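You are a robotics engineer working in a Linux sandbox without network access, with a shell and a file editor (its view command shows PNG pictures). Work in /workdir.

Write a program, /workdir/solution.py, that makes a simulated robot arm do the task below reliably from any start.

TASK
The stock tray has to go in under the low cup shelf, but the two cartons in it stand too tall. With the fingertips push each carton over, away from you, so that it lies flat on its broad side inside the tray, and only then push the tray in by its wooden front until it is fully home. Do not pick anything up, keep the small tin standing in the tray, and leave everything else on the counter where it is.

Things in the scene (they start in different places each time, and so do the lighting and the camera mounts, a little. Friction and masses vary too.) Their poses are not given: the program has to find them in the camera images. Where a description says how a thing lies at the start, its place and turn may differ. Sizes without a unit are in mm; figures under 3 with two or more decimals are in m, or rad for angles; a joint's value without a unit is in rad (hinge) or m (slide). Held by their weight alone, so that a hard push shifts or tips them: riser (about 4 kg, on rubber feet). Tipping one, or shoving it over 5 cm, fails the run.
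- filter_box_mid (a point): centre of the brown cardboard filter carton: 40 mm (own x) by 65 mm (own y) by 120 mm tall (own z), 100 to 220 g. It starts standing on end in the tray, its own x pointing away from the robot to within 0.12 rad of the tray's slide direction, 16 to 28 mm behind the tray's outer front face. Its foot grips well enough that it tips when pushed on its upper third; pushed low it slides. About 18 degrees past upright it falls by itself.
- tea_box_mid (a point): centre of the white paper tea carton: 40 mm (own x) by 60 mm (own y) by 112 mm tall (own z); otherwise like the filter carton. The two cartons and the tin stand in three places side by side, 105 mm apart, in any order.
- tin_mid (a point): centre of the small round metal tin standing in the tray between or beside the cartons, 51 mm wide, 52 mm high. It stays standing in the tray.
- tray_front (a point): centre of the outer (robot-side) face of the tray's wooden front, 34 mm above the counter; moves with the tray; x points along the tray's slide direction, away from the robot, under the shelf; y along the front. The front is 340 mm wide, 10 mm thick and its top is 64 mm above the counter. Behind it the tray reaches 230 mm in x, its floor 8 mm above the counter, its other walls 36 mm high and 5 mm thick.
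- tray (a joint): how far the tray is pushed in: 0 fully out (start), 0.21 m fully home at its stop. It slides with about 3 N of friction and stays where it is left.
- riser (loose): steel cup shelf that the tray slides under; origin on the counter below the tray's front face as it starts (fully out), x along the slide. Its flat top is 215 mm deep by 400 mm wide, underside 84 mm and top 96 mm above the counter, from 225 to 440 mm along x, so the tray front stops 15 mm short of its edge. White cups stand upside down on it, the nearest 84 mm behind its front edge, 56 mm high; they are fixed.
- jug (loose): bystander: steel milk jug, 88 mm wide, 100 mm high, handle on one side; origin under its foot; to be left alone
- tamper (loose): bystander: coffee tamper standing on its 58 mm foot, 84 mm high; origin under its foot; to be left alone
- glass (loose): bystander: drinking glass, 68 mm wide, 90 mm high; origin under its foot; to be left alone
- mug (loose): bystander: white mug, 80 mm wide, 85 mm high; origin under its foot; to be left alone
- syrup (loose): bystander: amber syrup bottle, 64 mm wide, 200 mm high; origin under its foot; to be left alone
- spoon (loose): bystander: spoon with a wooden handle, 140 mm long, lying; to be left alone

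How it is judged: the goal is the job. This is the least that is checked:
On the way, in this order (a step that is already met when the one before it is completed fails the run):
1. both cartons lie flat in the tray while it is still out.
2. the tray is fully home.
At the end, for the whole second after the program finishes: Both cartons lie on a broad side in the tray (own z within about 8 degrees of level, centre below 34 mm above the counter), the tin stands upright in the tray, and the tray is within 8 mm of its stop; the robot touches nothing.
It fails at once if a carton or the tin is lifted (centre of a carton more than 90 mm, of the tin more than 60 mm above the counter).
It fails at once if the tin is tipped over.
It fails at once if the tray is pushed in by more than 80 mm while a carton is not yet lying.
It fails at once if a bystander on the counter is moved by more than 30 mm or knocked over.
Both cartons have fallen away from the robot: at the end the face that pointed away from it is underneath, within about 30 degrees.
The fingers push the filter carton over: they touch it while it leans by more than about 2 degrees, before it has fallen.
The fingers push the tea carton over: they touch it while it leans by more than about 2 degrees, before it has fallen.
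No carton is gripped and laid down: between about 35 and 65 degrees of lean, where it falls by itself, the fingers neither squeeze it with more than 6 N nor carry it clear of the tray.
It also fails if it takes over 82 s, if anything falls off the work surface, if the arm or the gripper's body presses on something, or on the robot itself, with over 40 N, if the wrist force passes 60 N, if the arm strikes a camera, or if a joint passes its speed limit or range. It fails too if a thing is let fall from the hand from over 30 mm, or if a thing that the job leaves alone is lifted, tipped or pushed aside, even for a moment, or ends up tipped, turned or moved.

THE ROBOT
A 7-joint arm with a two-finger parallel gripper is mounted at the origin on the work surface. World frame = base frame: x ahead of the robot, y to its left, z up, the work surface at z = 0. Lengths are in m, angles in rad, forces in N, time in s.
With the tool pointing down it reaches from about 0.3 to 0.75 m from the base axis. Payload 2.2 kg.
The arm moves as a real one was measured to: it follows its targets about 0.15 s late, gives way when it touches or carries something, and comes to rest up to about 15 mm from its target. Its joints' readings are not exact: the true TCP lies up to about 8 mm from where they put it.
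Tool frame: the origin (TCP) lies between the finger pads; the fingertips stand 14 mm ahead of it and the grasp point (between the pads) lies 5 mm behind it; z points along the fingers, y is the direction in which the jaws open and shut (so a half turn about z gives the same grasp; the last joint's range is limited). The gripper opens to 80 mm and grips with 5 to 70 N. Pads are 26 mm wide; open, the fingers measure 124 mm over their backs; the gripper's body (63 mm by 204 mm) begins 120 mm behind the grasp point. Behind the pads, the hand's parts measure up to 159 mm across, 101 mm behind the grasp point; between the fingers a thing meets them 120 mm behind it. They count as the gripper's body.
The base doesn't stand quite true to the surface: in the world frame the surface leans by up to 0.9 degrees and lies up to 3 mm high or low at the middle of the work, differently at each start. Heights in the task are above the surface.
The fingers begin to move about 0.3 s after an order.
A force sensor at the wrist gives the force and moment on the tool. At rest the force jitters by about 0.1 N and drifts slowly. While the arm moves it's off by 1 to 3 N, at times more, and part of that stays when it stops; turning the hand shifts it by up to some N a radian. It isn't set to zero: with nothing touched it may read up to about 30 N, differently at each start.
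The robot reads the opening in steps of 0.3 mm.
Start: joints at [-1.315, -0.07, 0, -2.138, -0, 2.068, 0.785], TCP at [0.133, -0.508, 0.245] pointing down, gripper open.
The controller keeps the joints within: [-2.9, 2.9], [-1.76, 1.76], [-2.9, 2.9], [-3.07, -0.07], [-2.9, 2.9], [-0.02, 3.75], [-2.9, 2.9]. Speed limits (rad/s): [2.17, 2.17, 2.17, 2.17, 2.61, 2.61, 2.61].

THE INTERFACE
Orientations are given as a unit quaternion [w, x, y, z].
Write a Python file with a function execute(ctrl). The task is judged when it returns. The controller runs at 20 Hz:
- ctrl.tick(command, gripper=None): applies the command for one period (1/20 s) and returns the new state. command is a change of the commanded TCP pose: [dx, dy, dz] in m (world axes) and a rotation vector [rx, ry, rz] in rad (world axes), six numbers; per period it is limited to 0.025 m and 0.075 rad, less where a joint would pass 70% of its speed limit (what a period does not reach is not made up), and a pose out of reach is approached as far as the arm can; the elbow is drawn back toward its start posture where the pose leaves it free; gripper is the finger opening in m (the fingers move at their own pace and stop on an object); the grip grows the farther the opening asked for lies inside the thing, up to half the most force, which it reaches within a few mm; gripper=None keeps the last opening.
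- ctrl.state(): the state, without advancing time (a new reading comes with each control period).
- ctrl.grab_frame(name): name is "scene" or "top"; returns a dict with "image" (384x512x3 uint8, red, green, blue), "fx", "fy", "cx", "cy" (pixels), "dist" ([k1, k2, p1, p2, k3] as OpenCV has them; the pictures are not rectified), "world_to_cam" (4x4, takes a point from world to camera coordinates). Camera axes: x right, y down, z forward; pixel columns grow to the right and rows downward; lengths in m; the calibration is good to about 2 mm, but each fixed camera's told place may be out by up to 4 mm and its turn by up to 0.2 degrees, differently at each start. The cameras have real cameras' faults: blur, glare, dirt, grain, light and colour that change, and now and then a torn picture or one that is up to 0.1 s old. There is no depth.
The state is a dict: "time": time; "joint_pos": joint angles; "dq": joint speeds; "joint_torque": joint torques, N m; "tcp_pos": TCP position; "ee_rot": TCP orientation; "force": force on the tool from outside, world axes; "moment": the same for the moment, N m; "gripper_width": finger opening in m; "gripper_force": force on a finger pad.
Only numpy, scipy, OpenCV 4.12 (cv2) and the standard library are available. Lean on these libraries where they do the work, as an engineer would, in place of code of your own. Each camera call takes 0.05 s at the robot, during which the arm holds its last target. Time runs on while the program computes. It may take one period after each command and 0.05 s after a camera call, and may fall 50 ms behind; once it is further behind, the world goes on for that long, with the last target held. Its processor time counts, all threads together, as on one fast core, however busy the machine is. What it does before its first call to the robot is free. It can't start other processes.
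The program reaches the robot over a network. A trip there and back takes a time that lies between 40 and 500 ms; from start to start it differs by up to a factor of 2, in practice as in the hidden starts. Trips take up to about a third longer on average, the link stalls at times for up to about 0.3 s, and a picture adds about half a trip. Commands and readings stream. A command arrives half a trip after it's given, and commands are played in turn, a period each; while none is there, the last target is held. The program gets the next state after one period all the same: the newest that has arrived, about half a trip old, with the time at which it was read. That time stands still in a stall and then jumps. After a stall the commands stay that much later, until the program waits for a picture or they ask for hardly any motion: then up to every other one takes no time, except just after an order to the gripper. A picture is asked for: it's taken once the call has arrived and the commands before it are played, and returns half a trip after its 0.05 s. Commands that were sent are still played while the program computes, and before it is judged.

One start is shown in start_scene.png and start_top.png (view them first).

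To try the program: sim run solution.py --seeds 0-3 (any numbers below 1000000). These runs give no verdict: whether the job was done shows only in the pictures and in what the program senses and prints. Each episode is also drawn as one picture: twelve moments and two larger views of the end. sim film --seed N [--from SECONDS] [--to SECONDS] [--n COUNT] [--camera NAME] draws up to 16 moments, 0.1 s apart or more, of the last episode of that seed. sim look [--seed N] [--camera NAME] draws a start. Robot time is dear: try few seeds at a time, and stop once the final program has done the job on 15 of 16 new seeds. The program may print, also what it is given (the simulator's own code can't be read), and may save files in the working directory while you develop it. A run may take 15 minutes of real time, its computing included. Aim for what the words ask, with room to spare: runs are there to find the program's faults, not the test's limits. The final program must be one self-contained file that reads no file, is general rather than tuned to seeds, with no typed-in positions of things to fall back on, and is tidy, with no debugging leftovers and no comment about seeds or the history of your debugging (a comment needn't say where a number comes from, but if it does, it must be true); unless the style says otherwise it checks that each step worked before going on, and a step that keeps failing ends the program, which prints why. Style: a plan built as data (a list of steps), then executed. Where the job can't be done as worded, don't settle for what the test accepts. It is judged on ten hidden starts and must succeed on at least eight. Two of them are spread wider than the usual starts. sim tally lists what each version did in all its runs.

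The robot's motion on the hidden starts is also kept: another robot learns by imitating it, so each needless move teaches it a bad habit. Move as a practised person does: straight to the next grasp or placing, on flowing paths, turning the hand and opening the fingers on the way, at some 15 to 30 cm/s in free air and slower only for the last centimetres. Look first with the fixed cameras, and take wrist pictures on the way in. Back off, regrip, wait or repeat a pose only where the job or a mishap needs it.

View /workdir/start_scene.png

View /workdir/start_top.png

```bash
cd /workdir; ls -la; sim --help; sim run --help; sim look --help; sim film --help; python3 -V; nproc
```

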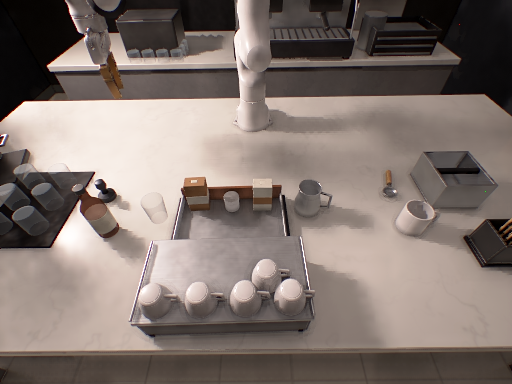

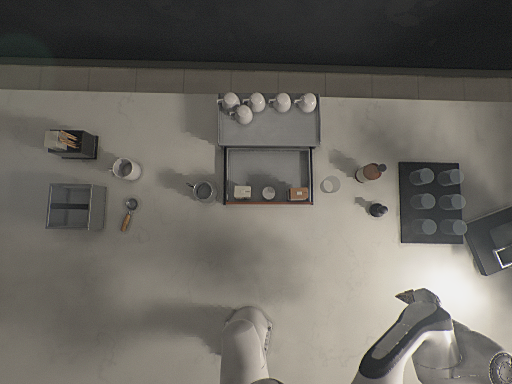

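```text
total 516
drwxr-xr-x  3 agent agent   4096 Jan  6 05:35 .
drwxr-xr-x 23 root  root    4096 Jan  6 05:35 ..
drwxr-xr-x  2 agent agent   4096 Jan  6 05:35 pics
-rw-r--r--  1 agent agent 213034 Jan  1  1970 start_scene.png
-rw-r--r--  1 agent agent 298067 Jan  1  1970 start_top.png
usage: sim [-h] {run,look,film,tally} ...

positional arguments:
  {run,look,film,tally}

options:
  -h, --help            show this help message and exit
usage: sim run [-h] [--seeds SEEDS] [--film] program

positional arguments:
  program

options:
  -h, --help     show this help message and exit
  --seeds SEEDS
  --film
usage: sim look [-h] [--seed SEED] [--camera CAMERA]

options:
  -h, --help       show this help message and exit
  --seed SEED
  --camera CAMERA
usage: sim film [-h] [--seed SEED] [--from START] [--to STOP] [--n N]
                [--camera CAMERA]

options:
  -h, --help       show this help message and exit
  --seed SEED
  --from START
  --to STOP
  --n N
  --camera CAMERA
Python 3.13.15
4
```

```bash
cd /workdir; for s in 0 1; do sim look --seed $s; done; sim look --seed 2 --camera top; ls -la pics; python3 -c "
import cv2
for n in ['scene','top']:
    im=cv2.imread(f'start_{n}.png'); print(im.shape)
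a=cv2.imread('start_scene.png')[150:340,110:350]; b=cv2.imread('start_top.png')[60:250,150:390]
cv2.imwrite('z.png',cv2.resize(cv2.hconcat([a,b]),None,fx=4,fy=4,interpolation=cv2.INTER_CUBIC))"
```

View /workdir/z.png

```text
picture: /workdir/pics/look_1.png
picture: /workdir/pics/look_2.png
picture: /workdir/pics/look_3.png
total 988
drwxr-xr-x 2 agent agent   4096 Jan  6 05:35 .
drwxr-xr-x 3 agent agent   4096 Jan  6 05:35 ..
-rw-r--r-- 1 agent agent 378922 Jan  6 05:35 look_1.png
-rw-r--r-- 1 agent agent 208414 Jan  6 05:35 look_2.png
-rw-r--r-- 1 agent agent 411381 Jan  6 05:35 look_3.png
(384, 512, 3)
(384, 512, 3)
```

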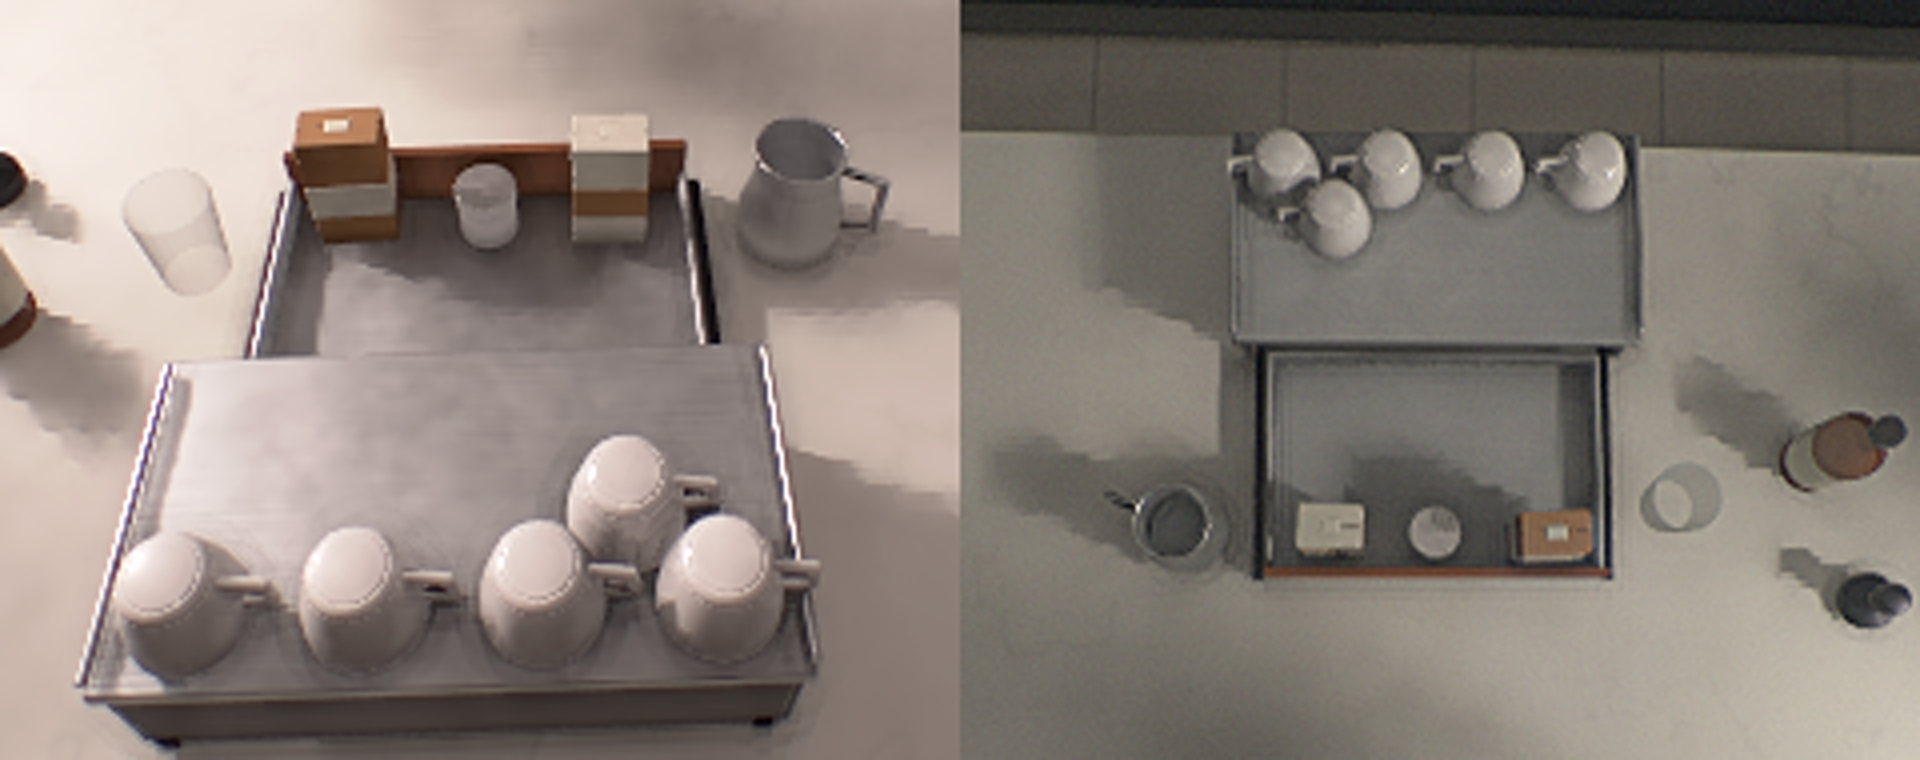

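View /workdir/pics/look_1.png

View /workdir/pics/look_2.png

View /workdir/pics/look_3.png

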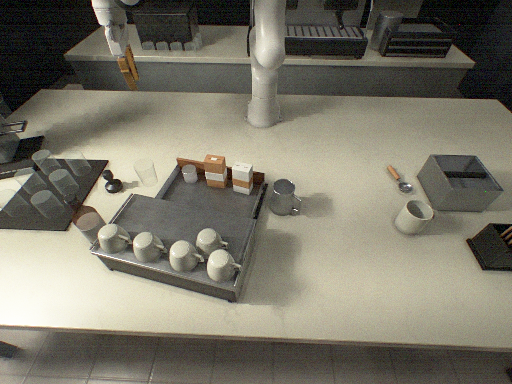

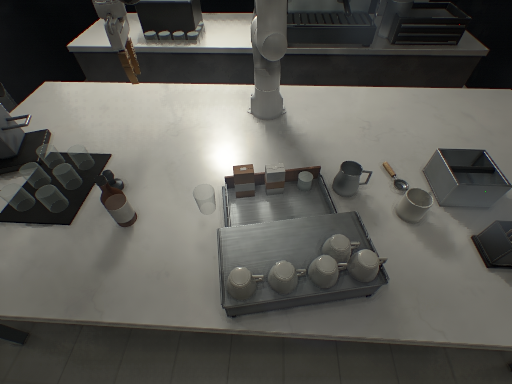

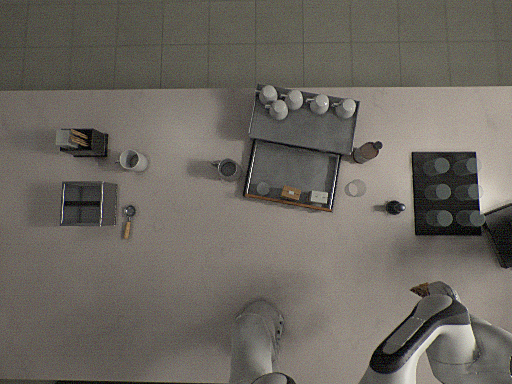

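```bash
cd /workdir; mkdir -p data; cat > cap.py <<'E'
import numpy as np, pickle, os, glob
def execute(ctrl):
    s=ctrl.state()
    fr=[ctrl.grab_frame(n) for n in ("top","scene","top","scene")]
    k=len(glob.glob('/workdir/data/c_*.pkl'))
    import time
    pickle.dump((s,fr),open(f'/workdir/data/c_{time.time():.3f}_{int(fr[0]["image"].sum())}.pkl','wb'))
    print(s, ctrl.state()['time'], int(fr[0]["image"].sum()))
    if k==0:
        for f in fr[:2]: print({a:b for a,b in f.items() if a!='image'})
E
sim run cap.py --seeds 0-1; ls data pics
```

```text
seed 0: ran (1.93 s)
  peaks (forces smoothed over 0.04 s; joint_speed as a share of its limit): {'wrist_N': 0.05, 'joint_speed': 0.0}
  printed:
    {'time': 0.0, 'joint_pos': array([-1.31500455e+00, -6.63570569e-02,  8.50341612e-06, -2.13757072e+00,
           -1.22275239e-07,  2.06806820e+00,  7.85008399e-01]), 'dq': array([-0.00266054, -0.00154332, -0.00230375, -0.00027724,  0.00111778,
            0.00447377,  0.00030765]), 'joint_torque': array([ -0.05758737, -28.46044241,  -0.12156244,  23.2403149 ,
             0.56658071,   2.52895932,  -0.07286148]), 'tcp_pos': array([ 0.13281603, -0.50784351,  0.24334368]), 'ee_rot': array([-0.00096088,  0.79152023, -0.61114094, -0.00124506]), 'force': array([ 2.93409816,  5.35282497, -8.94770473]), 'moment': array([ 0.17738287, -0.01117656,  0.04984903]), 'gripper_force': 0.0, 'gripper_width': 0.08046} 0.6 64063777
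    {'fx': 293.384, 'fy': 293.432, 'cx': 256.524, 'cy': 185.292, 'dist': array([-3.283e-02,  3.659e-02, -2.300e-04,  3.000e-05, -1.260e-02]), 'world_to_cam': array([[ 0.01249759, -0.99988427, -0.00867552, -0.01876581],
           [-0.99518542, -0.01159444, -0.09732187,  0.53737328],
           [ 0.09721002,  0.00985004, -0.99521515,  1.17515597],
           [ 0.        ,  0.        ,  0.        ,  1.        ]])}
    {'fx': 264.21333333333337, 'fy': 264.21333333333337, 'cx': 255.5, 'cy': 191.5, 'dist': array([-0.0033,  0.0014,  0.    ,  0.    ,  0.    ]), 'world_to_cam': array([[-0.03899318,  0.99914286,  0.01389534,  0.03687015],
           [ 0.7430105 ,  0.0382898 , -0.66818357, -0.34737627],
           [-0.66814289, -0.01573022, -0.74386668,  1.28526754],
           [ 0.        ,  0.        ,  0.        ,  1.        ]])}
seed 1: ran (2.12 s)
  peaks (forces smoothed over 0.04 s; joint_speed as a share of its limit): {'wrist_N': 0.09, 'joint_speed': 0.0}
  printed:
    {'time': 0.0, 'joint_pos': array([-1.31499981e+00, -6.63606610e-02, -3.15373867e-05, -2.13757742e+00,
            1.41543274e-06,  2.06807809e+00,  7.84997845e-01]), 'dq': array([-0.00219508, -0.0001654 ,  0.0033555 ,  0.00239483,  0.0018713 ,
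            0.00141335,  0.00086409]), 'joint_torque': array([  0.35161843, -28.60455887,   0.31224174,  23.20540809,
             0.57970568,   2.51754602,  -0.07434347]), 'tcp_pos': array([ 0.13279883, -0.50784855,  0.24334332]), 'ee_rot': array([-0.00096042,  0.79151247, -0.611151  , -0.00124113]), 'force': array([ 0.71796826, -5.30728317, -2.31279832]), 'moment': array([ 0.01324854, -0.01158496,  0.01571286]), 'gripper_force': 0.0, 'gripper_width': 0.08046} 0.7667 80192552
2 run
data:
c_1799213778.257_64063777.pkl
c_1799213778.414_80192552.pkl

pics:
look_1.png
look_2.png
look_3.png
```

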